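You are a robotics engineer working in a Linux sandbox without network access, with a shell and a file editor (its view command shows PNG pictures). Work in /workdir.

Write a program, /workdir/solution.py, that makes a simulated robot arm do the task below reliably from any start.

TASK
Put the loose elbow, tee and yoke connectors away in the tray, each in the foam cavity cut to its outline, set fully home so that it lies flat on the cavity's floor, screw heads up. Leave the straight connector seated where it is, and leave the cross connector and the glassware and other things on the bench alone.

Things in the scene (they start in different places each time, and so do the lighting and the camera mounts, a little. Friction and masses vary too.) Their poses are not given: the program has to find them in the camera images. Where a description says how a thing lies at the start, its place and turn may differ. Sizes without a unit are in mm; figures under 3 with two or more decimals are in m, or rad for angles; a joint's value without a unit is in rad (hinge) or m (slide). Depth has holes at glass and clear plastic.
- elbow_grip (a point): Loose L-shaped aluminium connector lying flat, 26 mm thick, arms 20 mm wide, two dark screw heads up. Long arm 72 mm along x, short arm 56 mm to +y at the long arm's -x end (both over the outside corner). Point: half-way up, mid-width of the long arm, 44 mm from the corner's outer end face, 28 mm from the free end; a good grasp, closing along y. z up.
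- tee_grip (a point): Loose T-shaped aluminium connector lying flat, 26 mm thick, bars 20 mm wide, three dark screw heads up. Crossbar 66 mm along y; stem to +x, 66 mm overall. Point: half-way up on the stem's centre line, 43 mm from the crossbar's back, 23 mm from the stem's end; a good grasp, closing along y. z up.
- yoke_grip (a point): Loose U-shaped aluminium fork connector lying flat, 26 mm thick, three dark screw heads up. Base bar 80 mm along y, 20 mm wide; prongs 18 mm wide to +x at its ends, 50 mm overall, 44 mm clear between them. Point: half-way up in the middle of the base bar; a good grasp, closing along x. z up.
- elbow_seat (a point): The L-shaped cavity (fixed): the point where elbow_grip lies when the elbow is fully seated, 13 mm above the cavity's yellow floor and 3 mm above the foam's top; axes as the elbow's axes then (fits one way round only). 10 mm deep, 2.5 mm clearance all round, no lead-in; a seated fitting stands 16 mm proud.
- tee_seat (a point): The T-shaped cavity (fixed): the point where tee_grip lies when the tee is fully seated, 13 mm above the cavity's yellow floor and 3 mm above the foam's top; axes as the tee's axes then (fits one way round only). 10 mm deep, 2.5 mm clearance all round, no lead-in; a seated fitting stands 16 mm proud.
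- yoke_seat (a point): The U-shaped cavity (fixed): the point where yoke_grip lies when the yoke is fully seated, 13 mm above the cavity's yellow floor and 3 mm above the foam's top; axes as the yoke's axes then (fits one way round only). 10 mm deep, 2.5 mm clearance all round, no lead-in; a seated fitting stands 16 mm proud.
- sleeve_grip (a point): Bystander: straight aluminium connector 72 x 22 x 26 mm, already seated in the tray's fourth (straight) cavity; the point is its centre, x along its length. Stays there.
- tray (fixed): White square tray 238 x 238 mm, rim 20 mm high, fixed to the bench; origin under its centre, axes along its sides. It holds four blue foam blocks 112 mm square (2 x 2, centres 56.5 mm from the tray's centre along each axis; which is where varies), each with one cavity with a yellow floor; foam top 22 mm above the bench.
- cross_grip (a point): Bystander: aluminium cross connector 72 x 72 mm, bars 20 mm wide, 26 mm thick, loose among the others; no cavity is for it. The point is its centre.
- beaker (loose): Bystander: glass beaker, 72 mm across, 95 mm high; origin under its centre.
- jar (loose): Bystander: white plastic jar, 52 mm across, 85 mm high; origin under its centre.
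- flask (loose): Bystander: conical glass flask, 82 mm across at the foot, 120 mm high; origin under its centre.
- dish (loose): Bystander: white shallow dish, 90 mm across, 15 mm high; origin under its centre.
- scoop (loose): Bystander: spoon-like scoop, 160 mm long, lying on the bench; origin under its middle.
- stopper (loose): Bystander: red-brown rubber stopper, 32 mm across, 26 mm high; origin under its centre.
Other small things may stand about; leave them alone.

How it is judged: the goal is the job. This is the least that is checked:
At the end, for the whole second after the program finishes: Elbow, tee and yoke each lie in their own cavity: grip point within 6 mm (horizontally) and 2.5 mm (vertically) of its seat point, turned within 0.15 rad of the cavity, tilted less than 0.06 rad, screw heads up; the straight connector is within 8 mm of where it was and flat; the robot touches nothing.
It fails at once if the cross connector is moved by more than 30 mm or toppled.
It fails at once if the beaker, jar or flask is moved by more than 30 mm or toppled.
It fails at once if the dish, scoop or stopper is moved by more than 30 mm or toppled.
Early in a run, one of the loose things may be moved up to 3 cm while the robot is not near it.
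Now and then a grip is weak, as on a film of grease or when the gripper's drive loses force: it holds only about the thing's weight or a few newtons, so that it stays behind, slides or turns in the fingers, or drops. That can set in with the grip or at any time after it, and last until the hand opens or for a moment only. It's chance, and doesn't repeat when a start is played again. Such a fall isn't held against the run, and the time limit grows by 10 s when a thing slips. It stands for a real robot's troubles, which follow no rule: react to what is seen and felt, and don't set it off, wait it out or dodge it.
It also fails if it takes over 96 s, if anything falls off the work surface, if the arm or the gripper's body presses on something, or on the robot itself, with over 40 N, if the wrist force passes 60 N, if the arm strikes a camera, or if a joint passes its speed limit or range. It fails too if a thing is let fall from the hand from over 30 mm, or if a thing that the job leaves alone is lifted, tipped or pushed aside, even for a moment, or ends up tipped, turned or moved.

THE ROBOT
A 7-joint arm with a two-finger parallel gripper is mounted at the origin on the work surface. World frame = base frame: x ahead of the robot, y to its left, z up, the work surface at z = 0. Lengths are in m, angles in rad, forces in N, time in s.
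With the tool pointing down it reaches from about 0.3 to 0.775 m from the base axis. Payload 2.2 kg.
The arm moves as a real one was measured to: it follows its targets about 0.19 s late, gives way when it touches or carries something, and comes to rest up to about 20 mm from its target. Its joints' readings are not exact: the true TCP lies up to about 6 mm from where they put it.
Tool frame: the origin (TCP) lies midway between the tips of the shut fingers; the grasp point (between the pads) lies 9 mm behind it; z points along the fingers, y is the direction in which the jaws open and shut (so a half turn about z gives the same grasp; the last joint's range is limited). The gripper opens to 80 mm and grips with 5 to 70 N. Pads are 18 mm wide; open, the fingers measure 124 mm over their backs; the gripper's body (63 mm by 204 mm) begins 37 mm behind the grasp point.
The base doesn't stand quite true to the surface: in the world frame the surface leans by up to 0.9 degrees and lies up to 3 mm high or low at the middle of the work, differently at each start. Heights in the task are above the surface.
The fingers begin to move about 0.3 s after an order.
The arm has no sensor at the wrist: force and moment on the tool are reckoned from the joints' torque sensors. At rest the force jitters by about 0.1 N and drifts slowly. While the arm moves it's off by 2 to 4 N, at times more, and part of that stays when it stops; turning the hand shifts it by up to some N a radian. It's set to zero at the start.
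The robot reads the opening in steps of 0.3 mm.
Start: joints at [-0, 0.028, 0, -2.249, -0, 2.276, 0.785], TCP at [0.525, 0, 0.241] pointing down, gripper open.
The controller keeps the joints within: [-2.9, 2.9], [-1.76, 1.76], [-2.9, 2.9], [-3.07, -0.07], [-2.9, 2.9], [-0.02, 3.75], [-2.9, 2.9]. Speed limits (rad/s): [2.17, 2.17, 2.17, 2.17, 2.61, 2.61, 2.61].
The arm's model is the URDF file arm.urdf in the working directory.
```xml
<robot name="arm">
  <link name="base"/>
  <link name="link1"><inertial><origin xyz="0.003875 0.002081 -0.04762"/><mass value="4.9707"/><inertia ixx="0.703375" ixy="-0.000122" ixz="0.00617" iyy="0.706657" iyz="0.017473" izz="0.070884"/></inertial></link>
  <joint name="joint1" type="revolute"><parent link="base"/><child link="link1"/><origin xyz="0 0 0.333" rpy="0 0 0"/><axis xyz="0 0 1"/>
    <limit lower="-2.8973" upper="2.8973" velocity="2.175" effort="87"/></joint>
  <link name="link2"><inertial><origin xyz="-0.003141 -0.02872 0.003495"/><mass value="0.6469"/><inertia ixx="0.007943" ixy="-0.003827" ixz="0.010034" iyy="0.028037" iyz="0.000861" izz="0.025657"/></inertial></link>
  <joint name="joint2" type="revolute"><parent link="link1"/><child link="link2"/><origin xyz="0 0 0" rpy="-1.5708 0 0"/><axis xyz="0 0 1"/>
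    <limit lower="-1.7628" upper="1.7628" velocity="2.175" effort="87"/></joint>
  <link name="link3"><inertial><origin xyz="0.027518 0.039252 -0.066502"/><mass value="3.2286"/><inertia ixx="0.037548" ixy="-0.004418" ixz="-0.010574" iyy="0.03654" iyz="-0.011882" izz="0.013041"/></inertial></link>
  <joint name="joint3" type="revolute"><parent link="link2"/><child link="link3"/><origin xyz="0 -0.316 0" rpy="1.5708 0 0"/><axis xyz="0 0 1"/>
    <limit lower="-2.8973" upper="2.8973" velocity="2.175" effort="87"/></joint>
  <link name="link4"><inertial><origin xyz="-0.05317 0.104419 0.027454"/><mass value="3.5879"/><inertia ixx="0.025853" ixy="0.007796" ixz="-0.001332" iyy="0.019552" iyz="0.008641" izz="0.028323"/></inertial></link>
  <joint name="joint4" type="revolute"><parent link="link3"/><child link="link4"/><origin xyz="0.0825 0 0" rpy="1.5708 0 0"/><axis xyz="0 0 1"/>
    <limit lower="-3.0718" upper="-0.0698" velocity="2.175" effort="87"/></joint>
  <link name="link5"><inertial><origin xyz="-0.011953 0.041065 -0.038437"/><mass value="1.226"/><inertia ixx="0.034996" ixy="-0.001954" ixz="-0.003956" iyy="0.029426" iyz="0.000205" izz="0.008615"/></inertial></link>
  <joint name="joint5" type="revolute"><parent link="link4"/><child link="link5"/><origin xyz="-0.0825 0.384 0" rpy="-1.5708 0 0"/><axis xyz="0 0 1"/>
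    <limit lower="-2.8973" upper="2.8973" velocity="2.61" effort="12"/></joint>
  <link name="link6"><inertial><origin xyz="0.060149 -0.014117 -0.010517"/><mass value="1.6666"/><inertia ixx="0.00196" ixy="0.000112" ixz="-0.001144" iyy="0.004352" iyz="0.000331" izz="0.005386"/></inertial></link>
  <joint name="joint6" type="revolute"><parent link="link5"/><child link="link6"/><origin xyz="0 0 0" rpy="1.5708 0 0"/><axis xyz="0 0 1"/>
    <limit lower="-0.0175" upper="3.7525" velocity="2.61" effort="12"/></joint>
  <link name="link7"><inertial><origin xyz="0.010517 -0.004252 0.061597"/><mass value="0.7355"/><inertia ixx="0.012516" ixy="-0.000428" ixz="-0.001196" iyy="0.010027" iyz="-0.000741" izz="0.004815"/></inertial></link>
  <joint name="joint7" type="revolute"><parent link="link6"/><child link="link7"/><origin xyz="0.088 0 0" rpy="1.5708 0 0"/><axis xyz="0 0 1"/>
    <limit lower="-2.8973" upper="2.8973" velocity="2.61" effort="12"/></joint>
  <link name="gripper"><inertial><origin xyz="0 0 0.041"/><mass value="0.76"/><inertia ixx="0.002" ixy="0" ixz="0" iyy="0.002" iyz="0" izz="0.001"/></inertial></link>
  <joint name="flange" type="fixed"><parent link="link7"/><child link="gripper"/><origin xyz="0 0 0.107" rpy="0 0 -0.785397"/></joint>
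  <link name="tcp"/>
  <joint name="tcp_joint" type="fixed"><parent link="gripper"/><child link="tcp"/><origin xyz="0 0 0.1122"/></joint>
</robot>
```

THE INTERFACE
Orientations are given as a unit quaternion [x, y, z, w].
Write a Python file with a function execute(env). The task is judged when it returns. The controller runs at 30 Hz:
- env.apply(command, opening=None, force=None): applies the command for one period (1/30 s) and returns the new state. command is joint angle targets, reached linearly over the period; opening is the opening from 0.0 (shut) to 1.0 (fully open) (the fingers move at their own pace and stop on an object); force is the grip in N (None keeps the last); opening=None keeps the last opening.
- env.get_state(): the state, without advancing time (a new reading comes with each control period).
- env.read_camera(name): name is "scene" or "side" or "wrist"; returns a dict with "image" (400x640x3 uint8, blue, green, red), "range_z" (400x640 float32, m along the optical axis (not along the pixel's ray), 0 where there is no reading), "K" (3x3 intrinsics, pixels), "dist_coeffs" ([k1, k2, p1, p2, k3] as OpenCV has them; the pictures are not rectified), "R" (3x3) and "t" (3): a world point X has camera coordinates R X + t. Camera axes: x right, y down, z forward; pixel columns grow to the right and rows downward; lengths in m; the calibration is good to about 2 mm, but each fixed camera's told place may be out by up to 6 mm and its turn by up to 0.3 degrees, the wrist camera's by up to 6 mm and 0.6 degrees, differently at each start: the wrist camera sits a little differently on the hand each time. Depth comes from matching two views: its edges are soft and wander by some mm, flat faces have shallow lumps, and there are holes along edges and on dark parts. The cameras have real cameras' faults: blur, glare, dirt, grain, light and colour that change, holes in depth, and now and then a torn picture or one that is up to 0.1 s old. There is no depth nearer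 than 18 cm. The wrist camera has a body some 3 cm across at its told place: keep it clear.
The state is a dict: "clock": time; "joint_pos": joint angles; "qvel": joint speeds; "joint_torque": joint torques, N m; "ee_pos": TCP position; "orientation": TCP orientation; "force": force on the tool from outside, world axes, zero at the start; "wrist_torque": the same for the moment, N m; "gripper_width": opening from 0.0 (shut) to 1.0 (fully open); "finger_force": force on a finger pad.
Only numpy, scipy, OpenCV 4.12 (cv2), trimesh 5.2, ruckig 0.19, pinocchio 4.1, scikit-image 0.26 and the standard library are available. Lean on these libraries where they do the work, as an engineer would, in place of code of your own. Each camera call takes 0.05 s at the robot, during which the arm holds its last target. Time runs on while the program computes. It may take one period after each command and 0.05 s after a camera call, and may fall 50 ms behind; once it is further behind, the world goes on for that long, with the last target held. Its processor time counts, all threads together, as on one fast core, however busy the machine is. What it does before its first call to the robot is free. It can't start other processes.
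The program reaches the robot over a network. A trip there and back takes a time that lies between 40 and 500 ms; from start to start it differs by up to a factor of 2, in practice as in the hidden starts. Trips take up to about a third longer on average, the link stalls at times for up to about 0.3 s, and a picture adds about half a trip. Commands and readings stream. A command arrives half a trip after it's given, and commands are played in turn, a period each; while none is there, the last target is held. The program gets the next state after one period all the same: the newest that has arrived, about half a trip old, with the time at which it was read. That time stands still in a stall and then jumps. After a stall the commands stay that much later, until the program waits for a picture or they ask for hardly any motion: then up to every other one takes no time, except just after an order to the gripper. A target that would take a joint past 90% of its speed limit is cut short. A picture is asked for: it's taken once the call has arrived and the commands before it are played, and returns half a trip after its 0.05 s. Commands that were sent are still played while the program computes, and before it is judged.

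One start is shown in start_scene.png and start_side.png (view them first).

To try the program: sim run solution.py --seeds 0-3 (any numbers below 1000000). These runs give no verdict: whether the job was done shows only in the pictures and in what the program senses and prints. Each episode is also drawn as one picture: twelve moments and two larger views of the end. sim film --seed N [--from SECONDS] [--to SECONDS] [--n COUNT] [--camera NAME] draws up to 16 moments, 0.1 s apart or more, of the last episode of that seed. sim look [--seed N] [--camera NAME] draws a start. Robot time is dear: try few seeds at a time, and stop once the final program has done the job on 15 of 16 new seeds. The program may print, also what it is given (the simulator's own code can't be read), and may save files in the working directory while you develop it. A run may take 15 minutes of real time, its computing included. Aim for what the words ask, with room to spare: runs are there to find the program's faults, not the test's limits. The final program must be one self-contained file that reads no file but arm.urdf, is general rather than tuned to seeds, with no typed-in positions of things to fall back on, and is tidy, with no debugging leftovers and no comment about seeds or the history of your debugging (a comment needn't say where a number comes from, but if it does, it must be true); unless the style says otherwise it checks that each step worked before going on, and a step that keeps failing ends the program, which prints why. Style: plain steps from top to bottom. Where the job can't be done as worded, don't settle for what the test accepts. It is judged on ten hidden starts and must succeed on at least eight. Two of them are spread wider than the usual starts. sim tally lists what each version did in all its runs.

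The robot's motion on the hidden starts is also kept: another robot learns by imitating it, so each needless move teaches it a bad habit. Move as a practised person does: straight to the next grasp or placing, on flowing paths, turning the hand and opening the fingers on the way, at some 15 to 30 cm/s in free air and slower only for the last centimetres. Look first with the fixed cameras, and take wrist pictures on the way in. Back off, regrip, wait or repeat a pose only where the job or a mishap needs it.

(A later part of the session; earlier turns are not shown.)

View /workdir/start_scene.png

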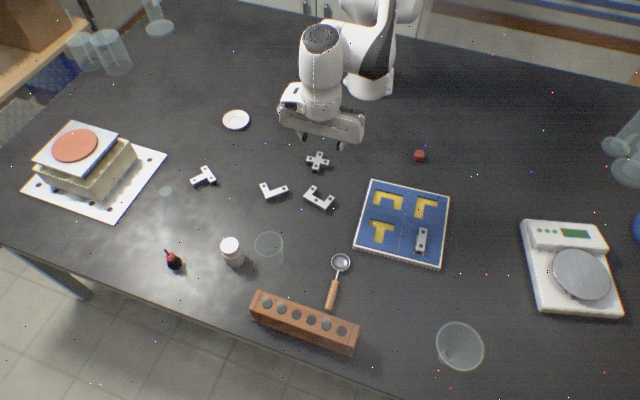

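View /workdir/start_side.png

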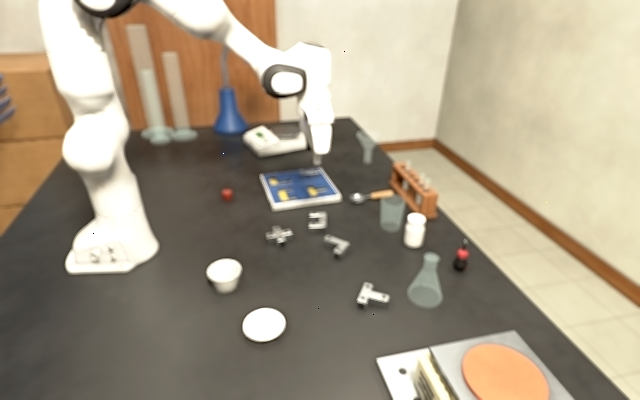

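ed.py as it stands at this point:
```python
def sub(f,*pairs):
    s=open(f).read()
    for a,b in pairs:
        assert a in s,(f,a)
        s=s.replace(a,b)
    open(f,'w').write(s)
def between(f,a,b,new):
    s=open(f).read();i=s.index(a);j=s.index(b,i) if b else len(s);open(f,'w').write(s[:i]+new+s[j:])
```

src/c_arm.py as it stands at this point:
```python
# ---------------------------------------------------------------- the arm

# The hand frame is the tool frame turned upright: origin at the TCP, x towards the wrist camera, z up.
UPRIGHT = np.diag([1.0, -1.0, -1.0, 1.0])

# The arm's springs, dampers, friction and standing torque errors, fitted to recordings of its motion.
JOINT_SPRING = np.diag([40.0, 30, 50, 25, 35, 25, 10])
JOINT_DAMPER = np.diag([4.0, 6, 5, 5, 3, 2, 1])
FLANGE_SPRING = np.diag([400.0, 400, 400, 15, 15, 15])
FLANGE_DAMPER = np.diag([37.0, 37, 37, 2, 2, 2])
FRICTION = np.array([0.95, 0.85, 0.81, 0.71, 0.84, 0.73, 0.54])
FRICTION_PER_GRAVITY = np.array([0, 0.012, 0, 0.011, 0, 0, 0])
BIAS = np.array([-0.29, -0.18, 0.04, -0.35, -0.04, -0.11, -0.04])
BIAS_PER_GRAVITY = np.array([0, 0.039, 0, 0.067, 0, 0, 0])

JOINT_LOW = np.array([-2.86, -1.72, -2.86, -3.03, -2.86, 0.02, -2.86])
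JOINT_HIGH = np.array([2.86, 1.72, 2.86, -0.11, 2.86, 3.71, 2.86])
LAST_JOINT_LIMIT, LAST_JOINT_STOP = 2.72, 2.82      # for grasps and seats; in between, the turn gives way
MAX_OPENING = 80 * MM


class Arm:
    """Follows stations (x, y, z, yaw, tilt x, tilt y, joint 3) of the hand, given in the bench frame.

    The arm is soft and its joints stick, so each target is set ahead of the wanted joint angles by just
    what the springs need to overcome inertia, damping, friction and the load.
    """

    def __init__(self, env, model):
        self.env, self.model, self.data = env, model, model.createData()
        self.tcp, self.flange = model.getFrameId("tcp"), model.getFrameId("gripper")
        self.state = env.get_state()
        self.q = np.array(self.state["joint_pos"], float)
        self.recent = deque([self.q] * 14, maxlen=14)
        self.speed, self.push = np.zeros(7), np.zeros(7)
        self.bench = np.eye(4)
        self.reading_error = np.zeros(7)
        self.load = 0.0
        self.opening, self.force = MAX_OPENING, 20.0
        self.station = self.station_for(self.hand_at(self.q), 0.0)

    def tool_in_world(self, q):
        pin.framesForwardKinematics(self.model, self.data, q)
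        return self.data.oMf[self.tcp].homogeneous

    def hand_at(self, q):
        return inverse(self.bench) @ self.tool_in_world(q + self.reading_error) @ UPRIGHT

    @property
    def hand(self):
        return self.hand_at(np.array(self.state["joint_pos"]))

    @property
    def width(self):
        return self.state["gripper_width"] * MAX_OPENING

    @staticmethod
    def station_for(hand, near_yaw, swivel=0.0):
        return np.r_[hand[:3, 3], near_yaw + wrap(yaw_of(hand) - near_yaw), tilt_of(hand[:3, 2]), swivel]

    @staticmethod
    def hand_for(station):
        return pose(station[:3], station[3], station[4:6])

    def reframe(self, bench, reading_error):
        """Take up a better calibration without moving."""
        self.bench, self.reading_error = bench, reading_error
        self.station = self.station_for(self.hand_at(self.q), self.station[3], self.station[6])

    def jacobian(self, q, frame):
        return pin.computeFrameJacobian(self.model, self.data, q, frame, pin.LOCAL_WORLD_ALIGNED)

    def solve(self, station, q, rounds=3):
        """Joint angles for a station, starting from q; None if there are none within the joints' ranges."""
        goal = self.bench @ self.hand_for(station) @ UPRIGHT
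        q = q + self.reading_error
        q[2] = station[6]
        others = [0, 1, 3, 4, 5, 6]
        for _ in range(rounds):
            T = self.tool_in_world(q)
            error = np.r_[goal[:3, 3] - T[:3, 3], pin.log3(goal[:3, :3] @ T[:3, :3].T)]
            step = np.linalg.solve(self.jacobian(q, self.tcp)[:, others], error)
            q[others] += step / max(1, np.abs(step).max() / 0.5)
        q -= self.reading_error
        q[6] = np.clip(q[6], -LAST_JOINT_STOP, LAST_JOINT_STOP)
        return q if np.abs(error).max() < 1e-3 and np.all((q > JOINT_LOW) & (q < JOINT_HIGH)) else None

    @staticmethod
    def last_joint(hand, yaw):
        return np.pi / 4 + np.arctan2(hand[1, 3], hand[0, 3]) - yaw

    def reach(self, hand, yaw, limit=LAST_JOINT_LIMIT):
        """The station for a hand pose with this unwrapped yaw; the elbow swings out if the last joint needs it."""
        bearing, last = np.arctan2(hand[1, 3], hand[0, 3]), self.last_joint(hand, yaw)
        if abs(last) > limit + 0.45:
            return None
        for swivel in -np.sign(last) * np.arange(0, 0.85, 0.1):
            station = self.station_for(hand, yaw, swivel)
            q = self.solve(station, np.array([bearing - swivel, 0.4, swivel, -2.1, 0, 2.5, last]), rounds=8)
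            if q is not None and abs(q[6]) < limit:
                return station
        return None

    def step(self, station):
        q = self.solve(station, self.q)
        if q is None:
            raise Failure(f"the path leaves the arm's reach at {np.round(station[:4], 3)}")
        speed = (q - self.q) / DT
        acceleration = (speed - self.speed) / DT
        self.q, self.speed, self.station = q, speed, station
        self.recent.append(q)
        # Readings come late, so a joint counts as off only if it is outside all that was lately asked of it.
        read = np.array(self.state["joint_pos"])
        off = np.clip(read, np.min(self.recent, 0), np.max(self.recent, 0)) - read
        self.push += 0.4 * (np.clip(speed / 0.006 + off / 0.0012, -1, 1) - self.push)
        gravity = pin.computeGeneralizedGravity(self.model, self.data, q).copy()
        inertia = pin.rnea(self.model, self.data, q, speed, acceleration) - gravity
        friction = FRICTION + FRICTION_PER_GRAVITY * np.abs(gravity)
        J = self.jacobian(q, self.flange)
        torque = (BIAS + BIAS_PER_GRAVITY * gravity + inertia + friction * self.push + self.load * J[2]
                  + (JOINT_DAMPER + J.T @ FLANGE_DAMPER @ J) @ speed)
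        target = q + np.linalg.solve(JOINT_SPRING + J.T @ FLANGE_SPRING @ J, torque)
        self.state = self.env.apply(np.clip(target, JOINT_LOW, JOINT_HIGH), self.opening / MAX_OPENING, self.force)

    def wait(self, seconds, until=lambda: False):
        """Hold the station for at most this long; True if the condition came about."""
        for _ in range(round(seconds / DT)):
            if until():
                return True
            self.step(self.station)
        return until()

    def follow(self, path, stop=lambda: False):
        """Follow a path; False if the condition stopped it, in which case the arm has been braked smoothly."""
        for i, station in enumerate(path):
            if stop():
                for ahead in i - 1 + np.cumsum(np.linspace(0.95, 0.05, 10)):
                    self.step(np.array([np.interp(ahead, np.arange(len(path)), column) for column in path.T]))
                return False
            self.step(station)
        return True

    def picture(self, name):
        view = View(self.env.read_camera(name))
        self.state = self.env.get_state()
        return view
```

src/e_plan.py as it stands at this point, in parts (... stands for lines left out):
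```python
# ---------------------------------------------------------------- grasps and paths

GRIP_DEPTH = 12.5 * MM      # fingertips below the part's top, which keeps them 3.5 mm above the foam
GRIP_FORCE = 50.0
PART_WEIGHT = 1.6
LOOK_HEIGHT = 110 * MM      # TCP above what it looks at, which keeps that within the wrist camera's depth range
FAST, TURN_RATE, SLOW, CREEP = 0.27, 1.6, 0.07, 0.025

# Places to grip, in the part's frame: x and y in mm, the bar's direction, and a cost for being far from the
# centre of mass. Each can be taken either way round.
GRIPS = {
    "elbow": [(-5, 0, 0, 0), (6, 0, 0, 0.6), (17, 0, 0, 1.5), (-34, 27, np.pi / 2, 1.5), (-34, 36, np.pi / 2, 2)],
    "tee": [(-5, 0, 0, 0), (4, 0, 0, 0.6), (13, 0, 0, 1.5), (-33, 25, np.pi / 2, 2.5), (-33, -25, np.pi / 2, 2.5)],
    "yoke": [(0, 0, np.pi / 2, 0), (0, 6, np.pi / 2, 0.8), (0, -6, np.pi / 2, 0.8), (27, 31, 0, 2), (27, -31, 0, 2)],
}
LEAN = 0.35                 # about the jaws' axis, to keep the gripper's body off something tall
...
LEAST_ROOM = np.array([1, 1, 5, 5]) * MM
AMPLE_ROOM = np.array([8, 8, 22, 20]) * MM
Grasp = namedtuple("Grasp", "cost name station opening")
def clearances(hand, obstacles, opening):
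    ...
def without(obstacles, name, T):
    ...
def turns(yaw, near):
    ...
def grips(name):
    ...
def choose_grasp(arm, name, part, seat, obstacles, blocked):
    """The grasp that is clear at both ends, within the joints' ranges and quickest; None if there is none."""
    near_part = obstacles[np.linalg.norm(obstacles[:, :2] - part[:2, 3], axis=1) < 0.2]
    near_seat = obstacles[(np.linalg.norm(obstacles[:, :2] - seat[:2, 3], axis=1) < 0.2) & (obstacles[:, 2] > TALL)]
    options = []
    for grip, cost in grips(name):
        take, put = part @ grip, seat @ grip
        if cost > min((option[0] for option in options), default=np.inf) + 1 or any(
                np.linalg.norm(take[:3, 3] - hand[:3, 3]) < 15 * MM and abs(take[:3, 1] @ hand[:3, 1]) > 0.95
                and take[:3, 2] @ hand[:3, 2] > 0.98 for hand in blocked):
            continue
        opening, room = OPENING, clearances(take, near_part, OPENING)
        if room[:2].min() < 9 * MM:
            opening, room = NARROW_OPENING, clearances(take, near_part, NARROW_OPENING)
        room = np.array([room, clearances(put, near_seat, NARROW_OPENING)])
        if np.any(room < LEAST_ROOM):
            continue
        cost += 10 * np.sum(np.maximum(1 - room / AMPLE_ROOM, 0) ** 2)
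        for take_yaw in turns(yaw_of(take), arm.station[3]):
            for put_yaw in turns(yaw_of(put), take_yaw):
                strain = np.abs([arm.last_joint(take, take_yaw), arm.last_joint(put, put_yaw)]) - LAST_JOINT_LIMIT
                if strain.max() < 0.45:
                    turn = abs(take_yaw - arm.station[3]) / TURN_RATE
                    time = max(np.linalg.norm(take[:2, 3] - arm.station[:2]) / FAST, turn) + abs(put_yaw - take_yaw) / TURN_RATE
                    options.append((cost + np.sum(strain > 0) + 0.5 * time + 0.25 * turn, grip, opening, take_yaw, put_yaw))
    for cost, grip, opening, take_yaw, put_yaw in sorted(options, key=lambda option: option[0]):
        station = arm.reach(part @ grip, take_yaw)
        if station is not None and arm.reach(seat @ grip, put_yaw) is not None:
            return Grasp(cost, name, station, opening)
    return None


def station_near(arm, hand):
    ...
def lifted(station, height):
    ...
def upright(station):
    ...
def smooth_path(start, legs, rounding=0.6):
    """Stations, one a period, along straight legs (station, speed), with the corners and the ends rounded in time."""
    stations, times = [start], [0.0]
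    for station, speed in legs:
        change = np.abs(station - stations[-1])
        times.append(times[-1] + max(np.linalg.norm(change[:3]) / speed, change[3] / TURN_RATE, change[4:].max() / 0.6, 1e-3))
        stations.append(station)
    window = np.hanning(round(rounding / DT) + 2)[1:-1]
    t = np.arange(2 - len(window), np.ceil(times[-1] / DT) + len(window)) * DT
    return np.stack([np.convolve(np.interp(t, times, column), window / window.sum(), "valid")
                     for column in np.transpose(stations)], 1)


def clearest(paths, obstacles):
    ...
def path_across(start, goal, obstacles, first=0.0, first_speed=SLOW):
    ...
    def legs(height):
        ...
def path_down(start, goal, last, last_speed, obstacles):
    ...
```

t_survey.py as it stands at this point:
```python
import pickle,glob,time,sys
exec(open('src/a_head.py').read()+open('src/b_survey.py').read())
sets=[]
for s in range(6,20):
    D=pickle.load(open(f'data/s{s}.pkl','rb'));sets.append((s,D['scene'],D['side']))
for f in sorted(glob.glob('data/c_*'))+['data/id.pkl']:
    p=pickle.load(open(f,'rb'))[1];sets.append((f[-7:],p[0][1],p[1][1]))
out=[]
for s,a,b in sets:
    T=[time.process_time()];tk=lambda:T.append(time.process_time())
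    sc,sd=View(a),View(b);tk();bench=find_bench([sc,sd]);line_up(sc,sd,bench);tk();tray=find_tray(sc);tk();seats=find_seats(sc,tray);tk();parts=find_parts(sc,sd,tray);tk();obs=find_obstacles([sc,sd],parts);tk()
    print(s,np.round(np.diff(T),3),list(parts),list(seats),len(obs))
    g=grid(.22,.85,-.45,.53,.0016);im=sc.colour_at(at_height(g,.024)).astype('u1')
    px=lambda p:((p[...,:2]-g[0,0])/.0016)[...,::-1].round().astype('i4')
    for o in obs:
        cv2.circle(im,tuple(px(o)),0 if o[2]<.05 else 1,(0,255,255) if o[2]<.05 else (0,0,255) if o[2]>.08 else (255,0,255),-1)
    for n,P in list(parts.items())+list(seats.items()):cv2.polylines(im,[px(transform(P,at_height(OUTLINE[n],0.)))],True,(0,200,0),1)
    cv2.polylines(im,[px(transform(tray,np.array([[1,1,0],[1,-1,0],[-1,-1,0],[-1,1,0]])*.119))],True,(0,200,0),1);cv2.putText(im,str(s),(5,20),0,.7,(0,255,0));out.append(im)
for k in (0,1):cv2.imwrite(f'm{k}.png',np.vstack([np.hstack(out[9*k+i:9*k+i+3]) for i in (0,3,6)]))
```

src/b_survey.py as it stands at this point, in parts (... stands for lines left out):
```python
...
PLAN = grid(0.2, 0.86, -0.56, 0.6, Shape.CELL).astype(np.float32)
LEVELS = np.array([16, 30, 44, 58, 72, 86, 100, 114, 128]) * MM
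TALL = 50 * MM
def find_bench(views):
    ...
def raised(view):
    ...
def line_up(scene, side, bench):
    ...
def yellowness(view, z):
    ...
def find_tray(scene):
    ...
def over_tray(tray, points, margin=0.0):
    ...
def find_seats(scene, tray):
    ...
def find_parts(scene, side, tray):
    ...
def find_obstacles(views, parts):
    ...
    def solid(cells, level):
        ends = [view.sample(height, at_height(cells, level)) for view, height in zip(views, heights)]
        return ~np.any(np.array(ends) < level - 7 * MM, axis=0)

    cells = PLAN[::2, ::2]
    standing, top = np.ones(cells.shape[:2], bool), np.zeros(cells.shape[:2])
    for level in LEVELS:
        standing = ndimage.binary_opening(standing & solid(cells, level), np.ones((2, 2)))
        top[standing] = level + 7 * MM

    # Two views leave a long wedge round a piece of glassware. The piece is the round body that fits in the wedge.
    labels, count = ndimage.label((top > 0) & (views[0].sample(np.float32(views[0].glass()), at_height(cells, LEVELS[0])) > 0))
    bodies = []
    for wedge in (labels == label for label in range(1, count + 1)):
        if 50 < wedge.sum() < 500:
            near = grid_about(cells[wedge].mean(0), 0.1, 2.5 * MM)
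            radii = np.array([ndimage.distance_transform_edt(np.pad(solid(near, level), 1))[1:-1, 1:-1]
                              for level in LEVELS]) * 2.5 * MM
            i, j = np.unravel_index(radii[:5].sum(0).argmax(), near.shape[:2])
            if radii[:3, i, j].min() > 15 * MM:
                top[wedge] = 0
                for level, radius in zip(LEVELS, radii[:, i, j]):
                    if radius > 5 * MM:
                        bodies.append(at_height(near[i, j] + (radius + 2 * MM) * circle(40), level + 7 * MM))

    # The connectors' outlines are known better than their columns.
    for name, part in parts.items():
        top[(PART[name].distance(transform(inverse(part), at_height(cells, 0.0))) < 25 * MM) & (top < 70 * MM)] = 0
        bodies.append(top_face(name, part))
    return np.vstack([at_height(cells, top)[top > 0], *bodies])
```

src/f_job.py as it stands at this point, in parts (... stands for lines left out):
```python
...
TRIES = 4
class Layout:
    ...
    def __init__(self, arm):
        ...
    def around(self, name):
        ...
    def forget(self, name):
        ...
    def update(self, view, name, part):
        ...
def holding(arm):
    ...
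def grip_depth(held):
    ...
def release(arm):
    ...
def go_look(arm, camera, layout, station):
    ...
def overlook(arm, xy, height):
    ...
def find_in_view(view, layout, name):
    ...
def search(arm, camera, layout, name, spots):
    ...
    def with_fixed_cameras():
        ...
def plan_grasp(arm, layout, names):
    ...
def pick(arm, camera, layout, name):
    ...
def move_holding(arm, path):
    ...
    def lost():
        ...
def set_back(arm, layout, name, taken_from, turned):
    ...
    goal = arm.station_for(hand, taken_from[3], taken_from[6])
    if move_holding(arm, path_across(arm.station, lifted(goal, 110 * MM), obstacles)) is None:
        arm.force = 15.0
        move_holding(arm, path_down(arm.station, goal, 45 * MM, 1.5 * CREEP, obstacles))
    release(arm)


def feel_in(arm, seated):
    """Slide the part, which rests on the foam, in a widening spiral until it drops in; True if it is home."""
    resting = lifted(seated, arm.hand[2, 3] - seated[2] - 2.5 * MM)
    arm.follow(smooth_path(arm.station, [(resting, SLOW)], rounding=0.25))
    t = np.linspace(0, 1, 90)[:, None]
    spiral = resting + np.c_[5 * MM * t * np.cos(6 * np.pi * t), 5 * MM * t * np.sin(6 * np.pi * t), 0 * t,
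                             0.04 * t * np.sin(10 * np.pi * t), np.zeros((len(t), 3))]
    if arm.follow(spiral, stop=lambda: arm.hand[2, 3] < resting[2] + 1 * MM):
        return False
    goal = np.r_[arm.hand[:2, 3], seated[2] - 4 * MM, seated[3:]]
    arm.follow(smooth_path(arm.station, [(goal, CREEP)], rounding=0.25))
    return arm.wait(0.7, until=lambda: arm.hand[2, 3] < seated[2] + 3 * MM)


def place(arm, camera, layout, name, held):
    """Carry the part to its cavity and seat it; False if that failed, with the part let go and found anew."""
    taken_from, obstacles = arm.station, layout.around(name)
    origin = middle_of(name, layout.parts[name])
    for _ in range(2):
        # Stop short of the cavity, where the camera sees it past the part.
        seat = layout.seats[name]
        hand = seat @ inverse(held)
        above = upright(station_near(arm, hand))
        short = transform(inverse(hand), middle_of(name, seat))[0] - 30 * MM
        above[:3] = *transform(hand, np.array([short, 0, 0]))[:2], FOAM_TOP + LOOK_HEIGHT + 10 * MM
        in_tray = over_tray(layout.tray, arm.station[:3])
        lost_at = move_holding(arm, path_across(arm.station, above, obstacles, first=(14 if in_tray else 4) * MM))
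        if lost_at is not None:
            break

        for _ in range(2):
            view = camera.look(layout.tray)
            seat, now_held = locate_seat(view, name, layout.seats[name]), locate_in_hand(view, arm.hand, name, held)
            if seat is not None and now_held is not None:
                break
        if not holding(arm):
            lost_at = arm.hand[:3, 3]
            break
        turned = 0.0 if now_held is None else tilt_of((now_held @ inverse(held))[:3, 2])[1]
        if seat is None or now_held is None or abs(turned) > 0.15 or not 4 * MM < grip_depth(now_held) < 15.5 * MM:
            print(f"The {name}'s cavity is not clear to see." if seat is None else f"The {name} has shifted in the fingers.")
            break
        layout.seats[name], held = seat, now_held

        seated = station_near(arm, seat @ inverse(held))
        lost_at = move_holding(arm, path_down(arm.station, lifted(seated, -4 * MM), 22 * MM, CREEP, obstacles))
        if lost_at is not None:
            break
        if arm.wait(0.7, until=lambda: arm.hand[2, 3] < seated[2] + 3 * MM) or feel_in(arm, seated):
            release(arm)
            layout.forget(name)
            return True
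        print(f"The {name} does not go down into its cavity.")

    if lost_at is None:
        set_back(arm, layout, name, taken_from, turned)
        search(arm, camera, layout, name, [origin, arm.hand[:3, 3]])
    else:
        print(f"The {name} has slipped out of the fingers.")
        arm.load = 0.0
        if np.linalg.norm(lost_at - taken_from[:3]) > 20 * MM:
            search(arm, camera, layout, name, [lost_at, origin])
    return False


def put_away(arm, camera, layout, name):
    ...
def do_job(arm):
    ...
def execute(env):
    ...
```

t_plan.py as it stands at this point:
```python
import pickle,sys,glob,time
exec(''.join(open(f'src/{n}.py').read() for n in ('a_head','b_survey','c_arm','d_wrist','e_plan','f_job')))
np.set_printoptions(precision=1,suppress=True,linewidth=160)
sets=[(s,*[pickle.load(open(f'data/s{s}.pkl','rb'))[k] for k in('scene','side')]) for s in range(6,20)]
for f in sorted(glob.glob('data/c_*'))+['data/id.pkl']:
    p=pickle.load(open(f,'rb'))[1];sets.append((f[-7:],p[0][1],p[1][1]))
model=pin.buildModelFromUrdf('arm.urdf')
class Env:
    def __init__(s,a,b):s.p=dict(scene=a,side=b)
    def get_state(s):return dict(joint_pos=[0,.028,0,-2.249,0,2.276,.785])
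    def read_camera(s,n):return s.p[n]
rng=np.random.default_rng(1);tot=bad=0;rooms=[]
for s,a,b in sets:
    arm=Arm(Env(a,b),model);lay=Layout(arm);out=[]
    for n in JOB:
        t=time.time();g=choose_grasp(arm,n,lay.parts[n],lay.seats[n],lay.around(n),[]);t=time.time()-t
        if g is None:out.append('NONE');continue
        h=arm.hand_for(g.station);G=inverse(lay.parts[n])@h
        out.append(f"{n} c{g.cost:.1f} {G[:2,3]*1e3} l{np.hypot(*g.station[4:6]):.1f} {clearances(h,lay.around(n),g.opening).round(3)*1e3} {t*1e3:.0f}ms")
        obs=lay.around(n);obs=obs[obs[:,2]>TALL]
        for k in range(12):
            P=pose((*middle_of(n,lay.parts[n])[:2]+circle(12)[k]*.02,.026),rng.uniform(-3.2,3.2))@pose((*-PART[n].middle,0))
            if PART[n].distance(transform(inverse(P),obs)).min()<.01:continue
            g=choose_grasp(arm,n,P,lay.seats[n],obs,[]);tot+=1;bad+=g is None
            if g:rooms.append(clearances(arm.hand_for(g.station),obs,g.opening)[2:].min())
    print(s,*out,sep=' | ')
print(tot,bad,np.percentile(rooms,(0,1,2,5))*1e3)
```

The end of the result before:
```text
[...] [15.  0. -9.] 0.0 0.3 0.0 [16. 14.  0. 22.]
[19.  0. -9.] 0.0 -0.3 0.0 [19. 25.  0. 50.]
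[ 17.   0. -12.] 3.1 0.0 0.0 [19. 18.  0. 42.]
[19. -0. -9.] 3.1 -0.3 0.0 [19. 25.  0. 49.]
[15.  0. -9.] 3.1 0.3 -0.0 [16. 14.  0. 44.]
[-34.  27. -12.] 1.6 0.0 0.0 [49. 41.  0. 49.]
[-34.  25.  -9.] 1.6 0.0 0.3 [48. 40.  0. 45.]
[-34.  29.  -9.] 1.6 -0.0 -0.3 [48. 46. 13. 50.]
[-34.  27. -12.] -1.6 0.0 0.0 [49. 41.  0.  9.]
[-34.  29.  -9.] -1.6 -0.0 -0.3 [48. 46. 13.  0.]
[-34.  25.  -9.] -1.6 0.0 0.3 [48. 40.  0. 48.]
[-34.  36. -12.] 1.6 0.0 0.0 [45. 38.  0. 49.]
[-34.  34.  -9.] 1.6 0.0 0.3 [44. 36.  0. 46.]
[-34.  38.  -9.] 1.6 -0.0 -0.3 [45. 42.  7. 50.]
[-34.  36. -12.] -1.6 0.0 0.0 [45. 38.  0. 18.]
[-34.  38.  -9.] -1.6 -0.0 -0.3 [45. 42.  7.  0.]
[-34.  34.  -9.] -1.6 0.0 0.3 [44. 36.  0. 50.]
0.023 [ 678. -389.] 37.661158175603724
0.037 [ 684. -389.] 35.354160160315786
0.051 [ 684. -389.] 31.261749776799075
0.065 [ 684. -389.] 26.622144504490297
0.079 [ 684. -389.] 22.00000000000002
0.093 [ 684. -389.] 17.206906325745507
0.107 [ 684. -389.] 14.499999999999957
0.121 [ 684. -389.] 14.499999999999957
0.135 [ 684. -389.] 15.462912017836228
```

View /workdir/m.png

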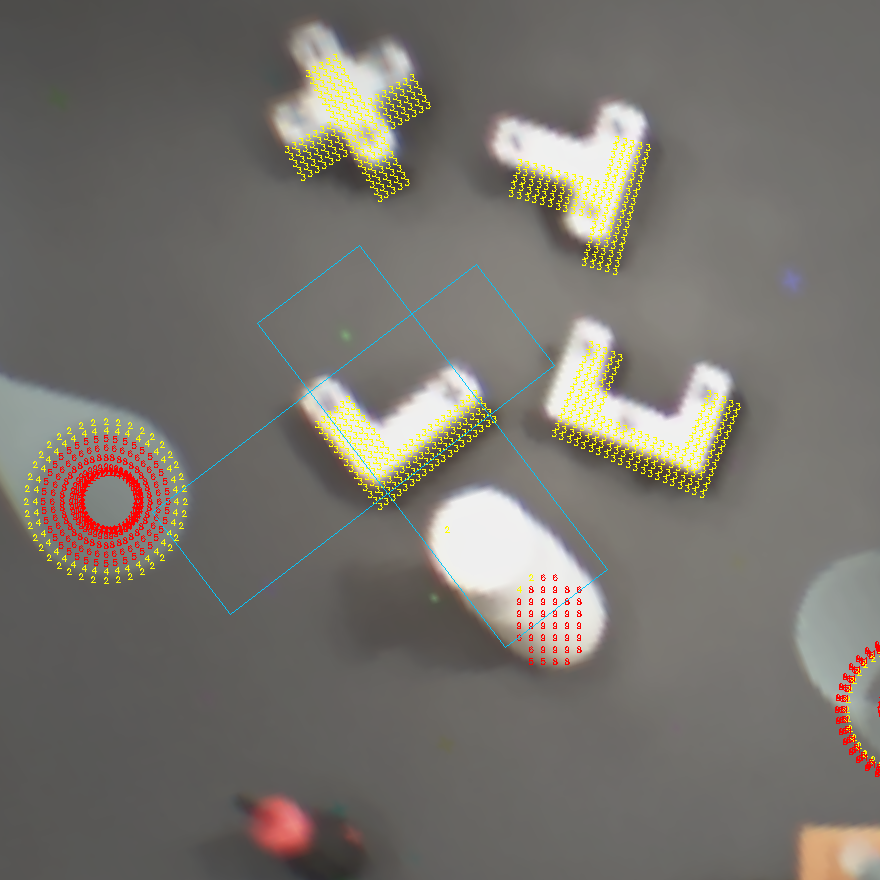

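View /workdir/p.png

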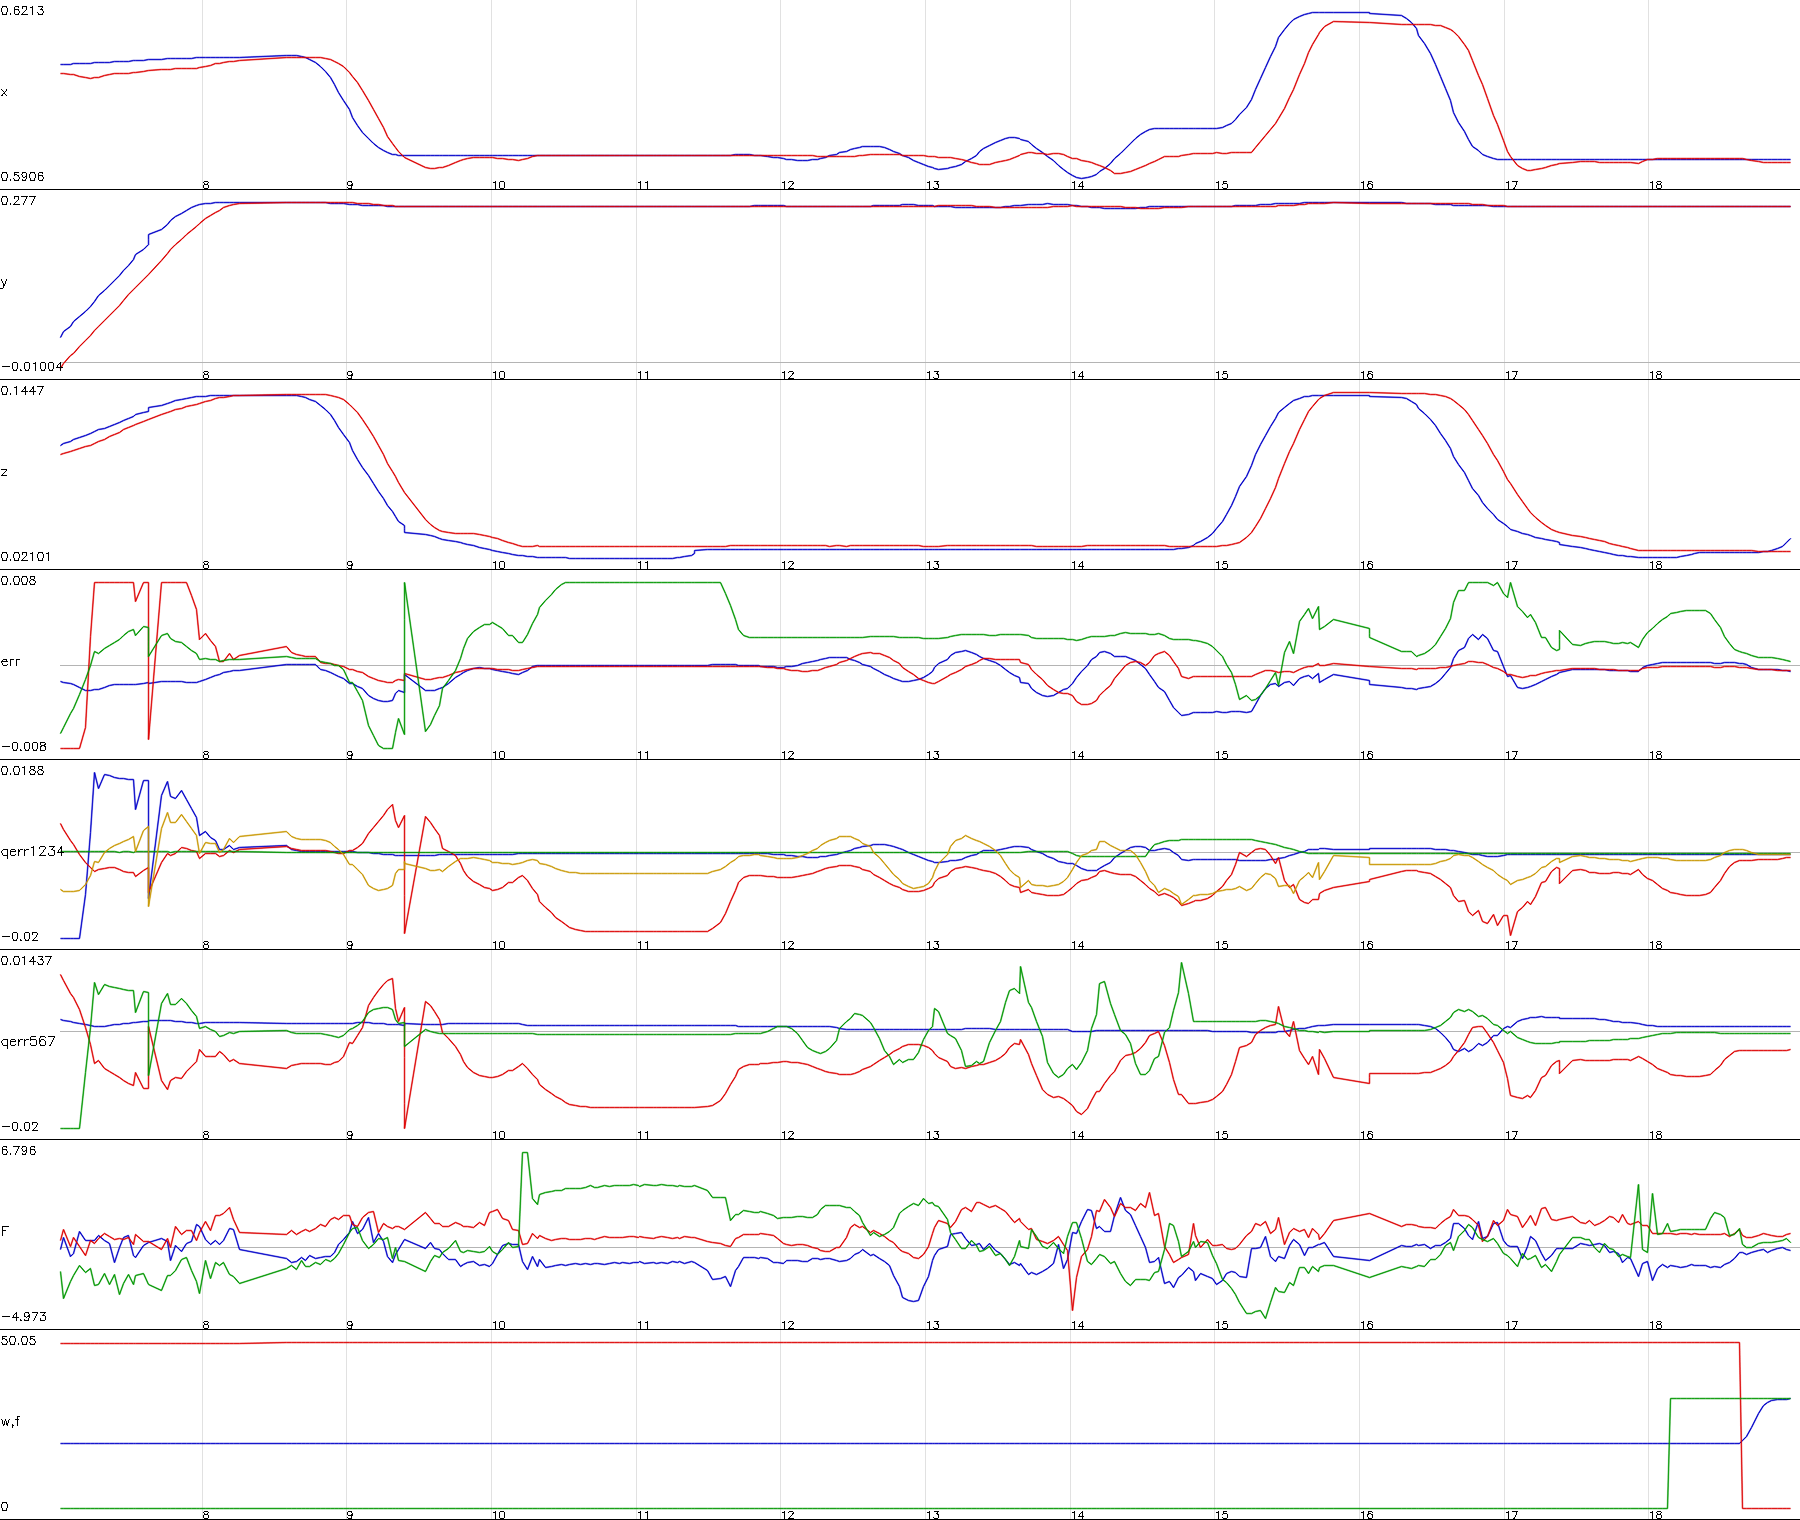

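```bash
cd /workdir; export OMP_NUM_THREADS=1 OPENBLAS_NUM_THREADS=1; python - <<'E'
s=open('t_room.py').read();s=s[:s.index("def show")]
exec(s)
np.set_printoptions(precision=2)
class Env:
    def get_state(s):return dict(joint_pos=[0,.028,0,-2.249,0,2.276,.785])
arm=Arm(Env(),pin.buildModelFromUrdf('arm.urdf'))
g=list(grips(n))[20][0]
for T in (lay.parts[n]@g,lay.seats[n]@g):
    print(T[:3,3],T[:3,2])
    for y in turns(yaw_of(T),0):
        last=arm.last_joint(T,y);b=np.arctan2(T[1,3],T[0,3]);print(y,last,arm.reach(T,y))
        if abs(last)<3.5:
            for sw in np.arange(-1.2,1.3,.3):print('  ',round(sw,1),arm.solve(arm.station_for(T,y,sw),np.array([b-sw,.4,sw,-2.1,0,2.5,last]),12))
E
```

```text
[ 0.65 -0.27  0.02] [0.27 0.21 0.94]
-2.48709418409192 2.8848180131335335 None
   -1.2 [ 0.36  1.49 -1.2  -1.2   0.99  1.82  2.59]
   -0.9 [ 0.25  1.28 -0.9  -1.23  0.64  1.96  2.7 ]
   -0.6 [ 0.09  1.13 -0.6  -1.25  0.3   2.05  2.82]
   -0.3 [-0.11  1.05 -0.3  -1.25 -0.03  2.07  2.82]
   0.0 [-0.32  1.02  0.   -1.25 -0.32  2.04  2.82]
   0.3 [-0.52  1.05  0.3  -1.23 -0.61  1.97  2.82]
   0.6 [-0.7   1.14  0.6  -1.21 -0.88  1.87  2.82]
   0.9 [-0.85  1.27  0.9  -1.18 -1.17  1.72  2.82]
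   1.2 [-0.95  1.46  1.2  -1.17 -1.48  1.55  2.82]
3.7960911230876664 -3.3983672940460528 None
   -1.2 [ 0.36  1.49 -1.2  -1.2   0.99  1.82 -2.82]
   -0.9 [ 0.25  1.28 -0.9  -1.23  0.64  1.96 -2.82]
   -0.6 [ 0.09  1.13 -0.6  -1.25  0.3   2.05 -2.82]
   -0.3 [-0.11  1.05 -0.3  -1.25 -0.03  2.07 -2.82]
   0.0 [-0.32  1.02  0.   -1.25 -0.32  2.04 -2.82]
   0.3 [-0.52  1.05  0.3  -1.23 -0.61  1.97 -2.82]
   0.6 [-0.7   1.14  0.6  -1.21 -0.88  1.87 -2.82]
   0.9 [-0.85  1.27  0.9  -1.18 -1.17  1.72 -2.82]
   1.2 [-0.95  1.46  1.2  -1.17 -1.48  1.55 -2.82]
[0.41 0.41 0.03] [-0.09 -0.33  0.94]
1.3089969389957465 0.26457859760993063 [ 0.41  0.41  0.03  1.31  0.34 -0.09 -0.  ]
   -1.2 [ 1.96  1.24 -1.2  -2.14  1.87  2.08 -0.81]
   -0.9 [ 1.71  0.87 -0.9  -2.12  1.64  2.45 -0.88]
   -0.6 [ 1.44  0.69 -0.6  -2.12  1.47  2.67 -0.88]
   -0.3 [ 1.16  0.6  -0.3  -2.14  1.3   2.84 -0.82]
   0.0 [ 0.86  0.57  0.   -2.17  1.07  2.97 -0.7 ]
   0.3 [ 0.52  0.59  0.3  -2.24  0.53  3.1  -0.31]
   0.6 [ 0.01  0.75  0.6  -2.18 -1.02  2.99  0.91]
   0.9 [-0.28  0.97  0.9  -2.13 -1.41  2.74  1.1 ]
   1.2 [-0.53  1.38  1.2  -2.13 -1.72  2.32  1.11]
-4.97418836818384 6.547763904789517 None
```

```bash
cd /workdir; export OMP_NUM_THREADS=1 OPENBLAS_NUM_THREADS=1; python - <<'E'
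from ed import *
between('src/c_arm.py','    def solve(','        q -= self.reading_error','''    def solve(self, station, q, rounds=3):
        """Joint angles for a station, starting from q; None if there are none within the joints' ranges.

        The spare freedom keeps joint 3 near the station's swivel and joint 5 near zero, off the wrist's singularity.
        """
        goal = self.bench @ self.hand_for(station) @ UPRIGHT
        q = q + self.reading_error
        for _ in range(rounds):
            T, J = self.tool_in_world(q), self.jacobian(q, self.tcp)
            error = np.r_[goal[:3, 3] - T[:3, 3], pin.log3(goal[:3, :3] @ T[:3, :3].T)]
            spare = np.linalg.svd(J)[2][6] * [0, 0, 1, 0, 0.3, 0, 0]
            step = np.linalg.solve(np.vstack([J, spare]), np.r_[error, spare[2] * station[6] - spare @ q])
            q += step / max(1, np.abs(step).max() / 0.5)
''')
sub('src/c_arm.py',("np.arange(0, 0.85, 0.1)","np.arange(0, 1.5, 0.15)"),("[bearing - swivel, 0.4, swivel, -2.1, 0, 2.5, last]), rounds=8","[bearing - swivel / 2, 0.5, swivel / 2, -2.0, 0, 2.5, last]), rounds=10"),("tilt y, joint 3)","tilt y, elbow swivel)"))
sub('src/e_plan.py',("""        if cost > min((option[0] for option in options), default=np.inf) + 1 or any(
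                np.linalg.norm(take[:3, 3] - hand[:3, 3]) < 15 * MM and abs(take[:3, 1] @ hand[:3, 1]) > 0.95
                and take[:3, 2] @ hand[:3, 2] > 0.98 for hand in blocked):""","""        if any(np.linalg.norm(take[:3, 3] - hand[:3, 3]) < 15 * MM and abs(take[:3, 1] @ hand[:3, 1]) > 0.95
               and take[:3, 2] @ hand[:3, 2] > 0.98 for hand in blocked):"""),
("""        times.append(times[-1] + max(np.linalg.norm(change[:3]) / speed, change[3] / TURN_RATE, change[4:].max() / 0.6, 1e-3))
""","""        swing = np.arctan2(station[1], station[0]) - np.arctan2(stations[-1][1], stations[-1][0])
        turn = max(change[3], abs(station[3] - stations[-1][3] - swing))
        times.append(times[-1] + max(np.linalg.norm(change[:3]) / speed, turn / TURN_RATE, change[4:].max() / 0.7, 1e-3))
"""),("0.27, 1.6,","0.27, 1.7,"))
sub('src/b_survey.py',("""        bodies.append(top_face(name, part))
""","""        bodies.append(top_face(name, part))
    top = ndimage.grey_dilation(top, footprint=[[0, 1, 0], [1, 1, 1], [0, 1, 0]])      # soft depth edges thin things down
"""))
sub('src/f_job.py',("""        if arm.wait(0.7, until=lambda: arm.hand[2, 3] < seated[2] + 3 * MM) or feel_in(arm, seated):""","""        if is_down(arm, seated) or feel_in(arm, seated):"""),
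("    return arm.wait(0.7, until=lambda: arm.hand[2, 3] < seated[2] + 3 * MM)\n","    return is_down(arm, seated)\n"),
("def feel_in(",'''def is_down(arm, seated):
    """Whether the part is in the cavity. On the foam it would hold the hand 10 mm high."""
    arm.wait(0.6, until=lambda: arm.hand[2, 3] < seated[2] + 3 * MM)
    return arm.hand[2, 3] < seated[2] + 6.5 * MM


def feel_in('''))
E
python t_plan.py | tail -8
cat > t_ik.py <<'E'
exec(''.join(open(f'src/{n}.py').read() for n in ('a_head','b_survey','c_arm','d_wrist','e_plan','f_job')))
np.set_printoptions(precision=2,suppress=True,linewidth=160)
class Env:
    def get_state(s):return dict(joint_pos=[0,.028,0,-2.249,0,2.276,.785])
arm=Arm(Env(),pin.buildModelFromUrdf('arm.urdf'));arm.reframe(pose(tilt=(.012,.01)),np.array([0,0,0,0,.03,0,0]));rng=np.random.default_rng(0)
obs=np.array([[2,2,.1]]);lim=np.array([2.17]*4+[2.61]*3);res=[];none=0
for k in range(260):
    lean=rng.choice([0,0,0,.35,-.35]);E=[]
    for b in (rng.uniform(-.8,.1),rng.uniform(.1,.9)):
        r=rng.uniform(.33,.76);h=pose((r*np.cos(b),r*np.sin(b),.014),rng.uniform(-3.14,3.14))@pose(tilt=(0,lean))
        try:E.append(station_near(arm,h))
        except Failure:pass
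    if len(E)<2:none+=1;continue
    s0=Arm.station_for(arm.hand_at(np.array([0,.028,0,-2.249,0,2.276,.785])),0)
    H=[lifted(upright(e),.125) for e in E]
    P=np.vstack([path_across(s0,H[0],obs),path_down(H[0],E[0],.015,SLOW,obs),path_across(E[0],H[1],obs,.004),path_down(H[1],E[1],.022,CREEP,obs)])
    q=np.array([0,.028,0,-2.249,0,2.276,.785]);Q=[]
    for s in P:
        q=arm.solve(s,q)
        if q is None:break
        Q.append(q)
    if q is None:print('FAIL',lean,np.hypot(*s[:2]).round(2),s,Q[-1]);continue
    v=(abs(np.diff(Q,axis=0))*30/lim).max(0);res.append(v.max());ye=abs(wrap(yaw_of(arm.hand_at(q))-E[1][3]))
    if v.max()>.8 or ye>.005:print('fast',lean,v,[np.hypot(*e[:2]).round(2) for e in E],[e[6].round(1) for e in E],ye.round(3))
print(none,np.percentile(res,(50,90,100)))
E
python t_ik.py
```

```text
17 | elbow c1.1 [-5.  0.] l0.0 [50. 50. 50. 50.] 6ms | tee c1.4 [-5.  0.] l0.0 [50. 50. 45. 28.] 5ms | yoke c2.1 [ 0. -0.] l0.0 [50. 50. 44. 50.] 5ms
18 | elbow c1.6 [-5.  0.] l0.0 [50. 46. 36. 50.] 6ms | tee c1.5 [-5.  0.] l0.0 [34. 29. 34. 50.] 6ms | yoke c0.7 [ 0. -0.] l0.0 [50. 50. 50. 50.] 6ms
19 | elbow c0.6 [-5.  0.] l0.0 [50. 50. 36. 50.] 6ms | tee c0.6 [-5. -0.] l0.0 [16. 11. 34. 50.] 6ms | yoke c1.6 [0. 0.] l0.0 [37. 29. 34. 50.] 5ms
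132.pkl | elbow c0.8 [-5.  0.] l0.0 [50. 49. 42. 50.] 7ms | tee c1.1 [-5.  0.] l0.0 [50. 50. 45. 50.] 5ms | yoke c1.4 [-0.  0.] l0.0 [50. 50. 30. 50.] 6ms
167.pkl | elbow c1.1 [-5. -0.] l0.0 [42. 34. 37. 50.] 7ms | tee c1.4 [-5. -0.] l0.0 [50. 50. 50. 50.] 6ms | yoke c0.9 [0. 0.] l0.0 [50. 49. 39. 50.] 6ms
227.pkl | elbow c8.3 [-34.   28.5] l0.4 [48. 46. 15. 50.] 7ms | tee c1.0 [-5.  0.] l0.0 [40. 33. 33. 50.] 6ms | yoke c3.3 [ 27. -31.] l0.0 [50. 49. 35. 20.] 5ms
/id.pkl | elbow c1.2 [-5.  0.] l0.0 [50. 50. 50. 50.] 6ms | tee c0.6 [-5.  0.] l0.0 [50. 46. 34. 50.] 6ms | yoke c1.1 [0. 0.] l0.0 [50. 50. 47. 16.] 5ms
641 1 [ 7.4 11.7 13.6 17. ]
fast 0.35 [0.27 0.38 0.18 0.45 1.16 0.3  1.07] [np.float64(0.73), np.float64(0.33)] [np.float64(0.0), np.float64(0.0)] 0.0
fast -0.35 [0.63 0.33 0.5  0.49 0.91 0.57 0.68] [np.float64(0.46), np.float64(0.71)] [np.float64(-0.0), np.float64(0.0)] 0.0
fast 0.35 [0.45 0.32 0.16 0.46 1.3  0.51 1.15] [np.float64(0.75), np.float64(0.39)] [np.float64(0.8), np.float64(0.0)] 0.0
FAIL -0.35 0.43 [ 0.37 -0.21  0.07 -0.86 -0.23 -0.2   0.  ] [-0.43  0.23 -0.25 -2.64 -1.23  3.14  2.19]
fast 0.35 [0.35 0.41 0.27 0.45 1.79 0.59 1.54] [np.float64(0.33), np.float64(0.7)] [np.float64(0.0), np.float64(0.8)] 0.0
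fast -0.35 [0.55 0.47 0.37 0.48 2.71 0.55 2.37] [np.float64(0.37), np.float64(0.36)] [np.float64(-0.0), np.float64(-0.0)] 0.565
fast -0.35 [0.61 0.37 0.37 0.54 1.11 0.51 0.81] [np.float64(0.76), np.float64(0.4)] [np.float64(-0.0), np.float64(-0.3)] 0.0
fast 0.35 [1.21 0.46 1.08 0.24 1.65 0.49 1.41] [np.float64(0.54), np.float64(0.37)] [np.float64(0.0), np.float64(-0.0)] 0.0
fast -0.35 [0.77 0.3  0.61 0.48 0.97 0.59 0.71] [np.float64(0.69), np.float64(0.49)] [np.float64(0.0), np.float64(-0.0)] 0.0
fast -0.35 [0.45 0.46 0.45 0.53 2.84 0.53 2.42] [np.float64(0.36), np.float64(0.41)] [np.float64(-0.0), np.float64(0.0)] 0.0
fast -0.35 [0.28 0.23 0.22 0.21 0.61 0.28 0.81] [np.float64(0.6), np.float64(0.57)] [np.float64(0.0), np.float64(-0.0)] 0.0
fast 0.35 [1.37 0.37 0.93 0.27 1.82 0.6  1.39] [np.float64(0.44), np.float64(0.54)] [np.float64(0.0), np.float64(0.0)] 0.0
fast -0.35 [0.13 0.32 0.28 0.33 1.78 0.43 1.57] [np.float64(0.62), np.float64(0.41)] [np.float64(0.0), np.float64(-0.0)] 0.378
fast -0.35 [0.34 0.38 0.17 0.39 1.21 0.29 1.1 ] [np.float64(0.38), np.float64(0.68)] [np.float64(-0.2), np.float64(-0.0)] 0.0
fast 0.35 [0.29 0.34 0.17 0.45 1.   0.37 0.92] [np.float64(0.37), np.float64(0.7)] [np.float64(0.0), np.float64(0.0)] 0.0
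fast -0.35 [1.36 0.37 1.03 0.26 1.45 0.64 1.09] [np.float64(0.42), np.float64(0.42)] [np.float64(0.0), np.float64(-0.0)] 0.0
fast 0.35 [1.42 0.51 1.29 0.19 2.   0.49 1.5 ] [np.float64(0.53), np.float64(0.56)] [np.float64(0.0), np.float64(0.0)] 0.0
FAIL -0.35 0.38 [ 0.25  0.29  0.09  0.73  0.17 -0.19  0.  ] [ 0.81  0.02 -0.03 -2.91 -0.33  3.16  1.14]
fast 0.35 [0.23 0.33 0.18 0.41 1.22 0.6  1.11] [np.float64(0.4), np.float64(0.7)] [np.float64(0.0), np.float64(0.6)] 0.0
fast -0.35 [0.22 0.26 0.13 0.36 0.51 0.17 0.83] [np.float64(0.47), np.float64(0.69)] [np.float64(0.0), np.float64(-0.0)] 0.0
fast 0.35 [1.1  0.35 0.89 0.31 1.6  0.47 1.16] [np.float64(0.42), np.float64(0.52)] [np.float64(-0.0), np.float64(0.0)] 0.0
FAIL -0.35 0.46 [ 0.45 -0.1   0.08 -0.45 -0.12 -0.25  0.  ] [-0.02  0.23 -0.22 -2.68 -0.22  3.14  1.2 ]
FAIL -0.35 0.31 [ 0.3  -0.03  0.1  -0.72 -0.2  -0.13  0.  ] [-0.35 -0.17  0.12 -3.03 -0.92  2.96  2.17]
fast -0.35 [1.03 0.39 0.93 0.58 2.65 0.54 2.42] [np.float64(0.43), np.float64(0.66)] [np.float64(-0.0), np.float64(-0.0)] 0.0
fast -0.35 [1.51 1.5  0.9  0.27 2.23 0.22 0.54] [np.float64(0.36), np.float64(0.57)] [np.float64(-1.3), np.float64(-1.3)] 0.0
FAIL 0.35 0.37 [ 0.37  0.01  0.07  2.96 -0.06 -0.29  0.  ] [-0.24  0.15  0.01 -2.72 -1.71  3.16 -0.72]
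FAIL 0.35 0.38 [ 0.37 -0.07  0.1   2.52 -0.1  -0.25  0.  ] [ 0.51  0.07 -0.56 -2.9   0.49  3.21 -2.33]
fast -0.35 [0.32 0.29 0.2  0.33 0.99 0.29 0.91] [np.float64(0.53), np.float64(0.46)] [np.float64(0.0), np.float64(0.0)] 0.0
fast 0.35 [0.45 0.46 0.32 0.5  2.28 0.43 1.97] [np.float64(0.34), np.float64(0.69)] [np.float64(-0.2), np.float64(-0.0)] 0.0
FAIL -0.35 0.32 [ 0.32  0.01  0.12  3.01  0.07 -0.09  0.  ] [ 0.07 -0.24 -0.06 -3.03  0.23  2.86 -2.4 ]
fast 0.35 [0.54 0.41 0.4  0.41 2.46 0.46 2.09] [np.float64(0.51), np.float64(0.35)] [np.float64(-0.0), np.float64(0.0)] 0.0
fast 0.35 [0.31 0.37 0.35 0.41 2.2  0.47 1.93] [np.float64(0.39), np.float64(0.4)] [np.float64(0.0), np.float64(-0.0)] 0.0
fast -0.35 [0.49 0.48 0.38 0.48 2.54 0.5  2.21] [np.float64(0.76), np.float64(0.35)] [np.float64(-0.0), np.float64(-0.0)] 0.0
fast 0.0 [0.6  0.6  0.84 0.22 1.86 0.37 1.07] [np.float64(0.5), np.float64(0.34)] [np.float64(0.0), np.float64(0.9)] 0.0
FAIL -0.35 0.5 [ 0.5   0.04  0.06  0.56  0.17 -0.27  0.  ] [-0.26  0.37  0.37 -2.5   0.56  3.1  -0.29]
fast 0.35 [0.37 0.36 0.23 0.31 1.21 0.33 1.09] [np.float64(0.38), np.float64(0.61)] [np.float64(-0.0), np.float64(0.0)] 0.0
FAIL 0.0 0.3 [ 0.29 -0.06  0.11  3.2   0.    0.    0.4 ] [-0.52 -0.23  0.34 -3.02  0.22  2.78 -2.8 ]
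FAIL -0.35 0.37 [ 0.35  0.13  0.09  0.32  0.08 -0.24  0.  ] [ 0.4   0.01  0.03 -2.94  0.29  3.18  0.58]
FAIL 0.0 0.3 [ 0.29 -0.06  0.1   1.65  0.    0.    0.  ] [-0.23 -0.17 -0.01 -3.03 -0.    2.84 -1.16]
fast -0.35 [0.51 0.32 0.23 0.26 0.45 0.12 0.86] [np.float64(0.55), np.float64(0.47)] [np.float64(0.0), np.float64(-0.9)] 0.0
fast 0.35 [1.69 0.38 1.51 0.4  2.53 0.55 2.5 ] [np.float64(0.5), np.float64(0.62)] [np.float64(0.0), np.float64(-0.0)] 0.0
FAIL -0.35 0.5 [ 0.5   0.02  0.03  0.63  0.21 -0.28  0.  ] [-0.31  0.48  0.43 -2.41  1.1   3.14 -0.92]
FAIL 0.35 0.38 [ 0.38 -0.05  0.08  3.35  0.06 -0.26  0.  ] [-0.03  0.08  0.07 -2.81  1.08  3.09 -2.82]
13 [0.62 1.   2.84]
```

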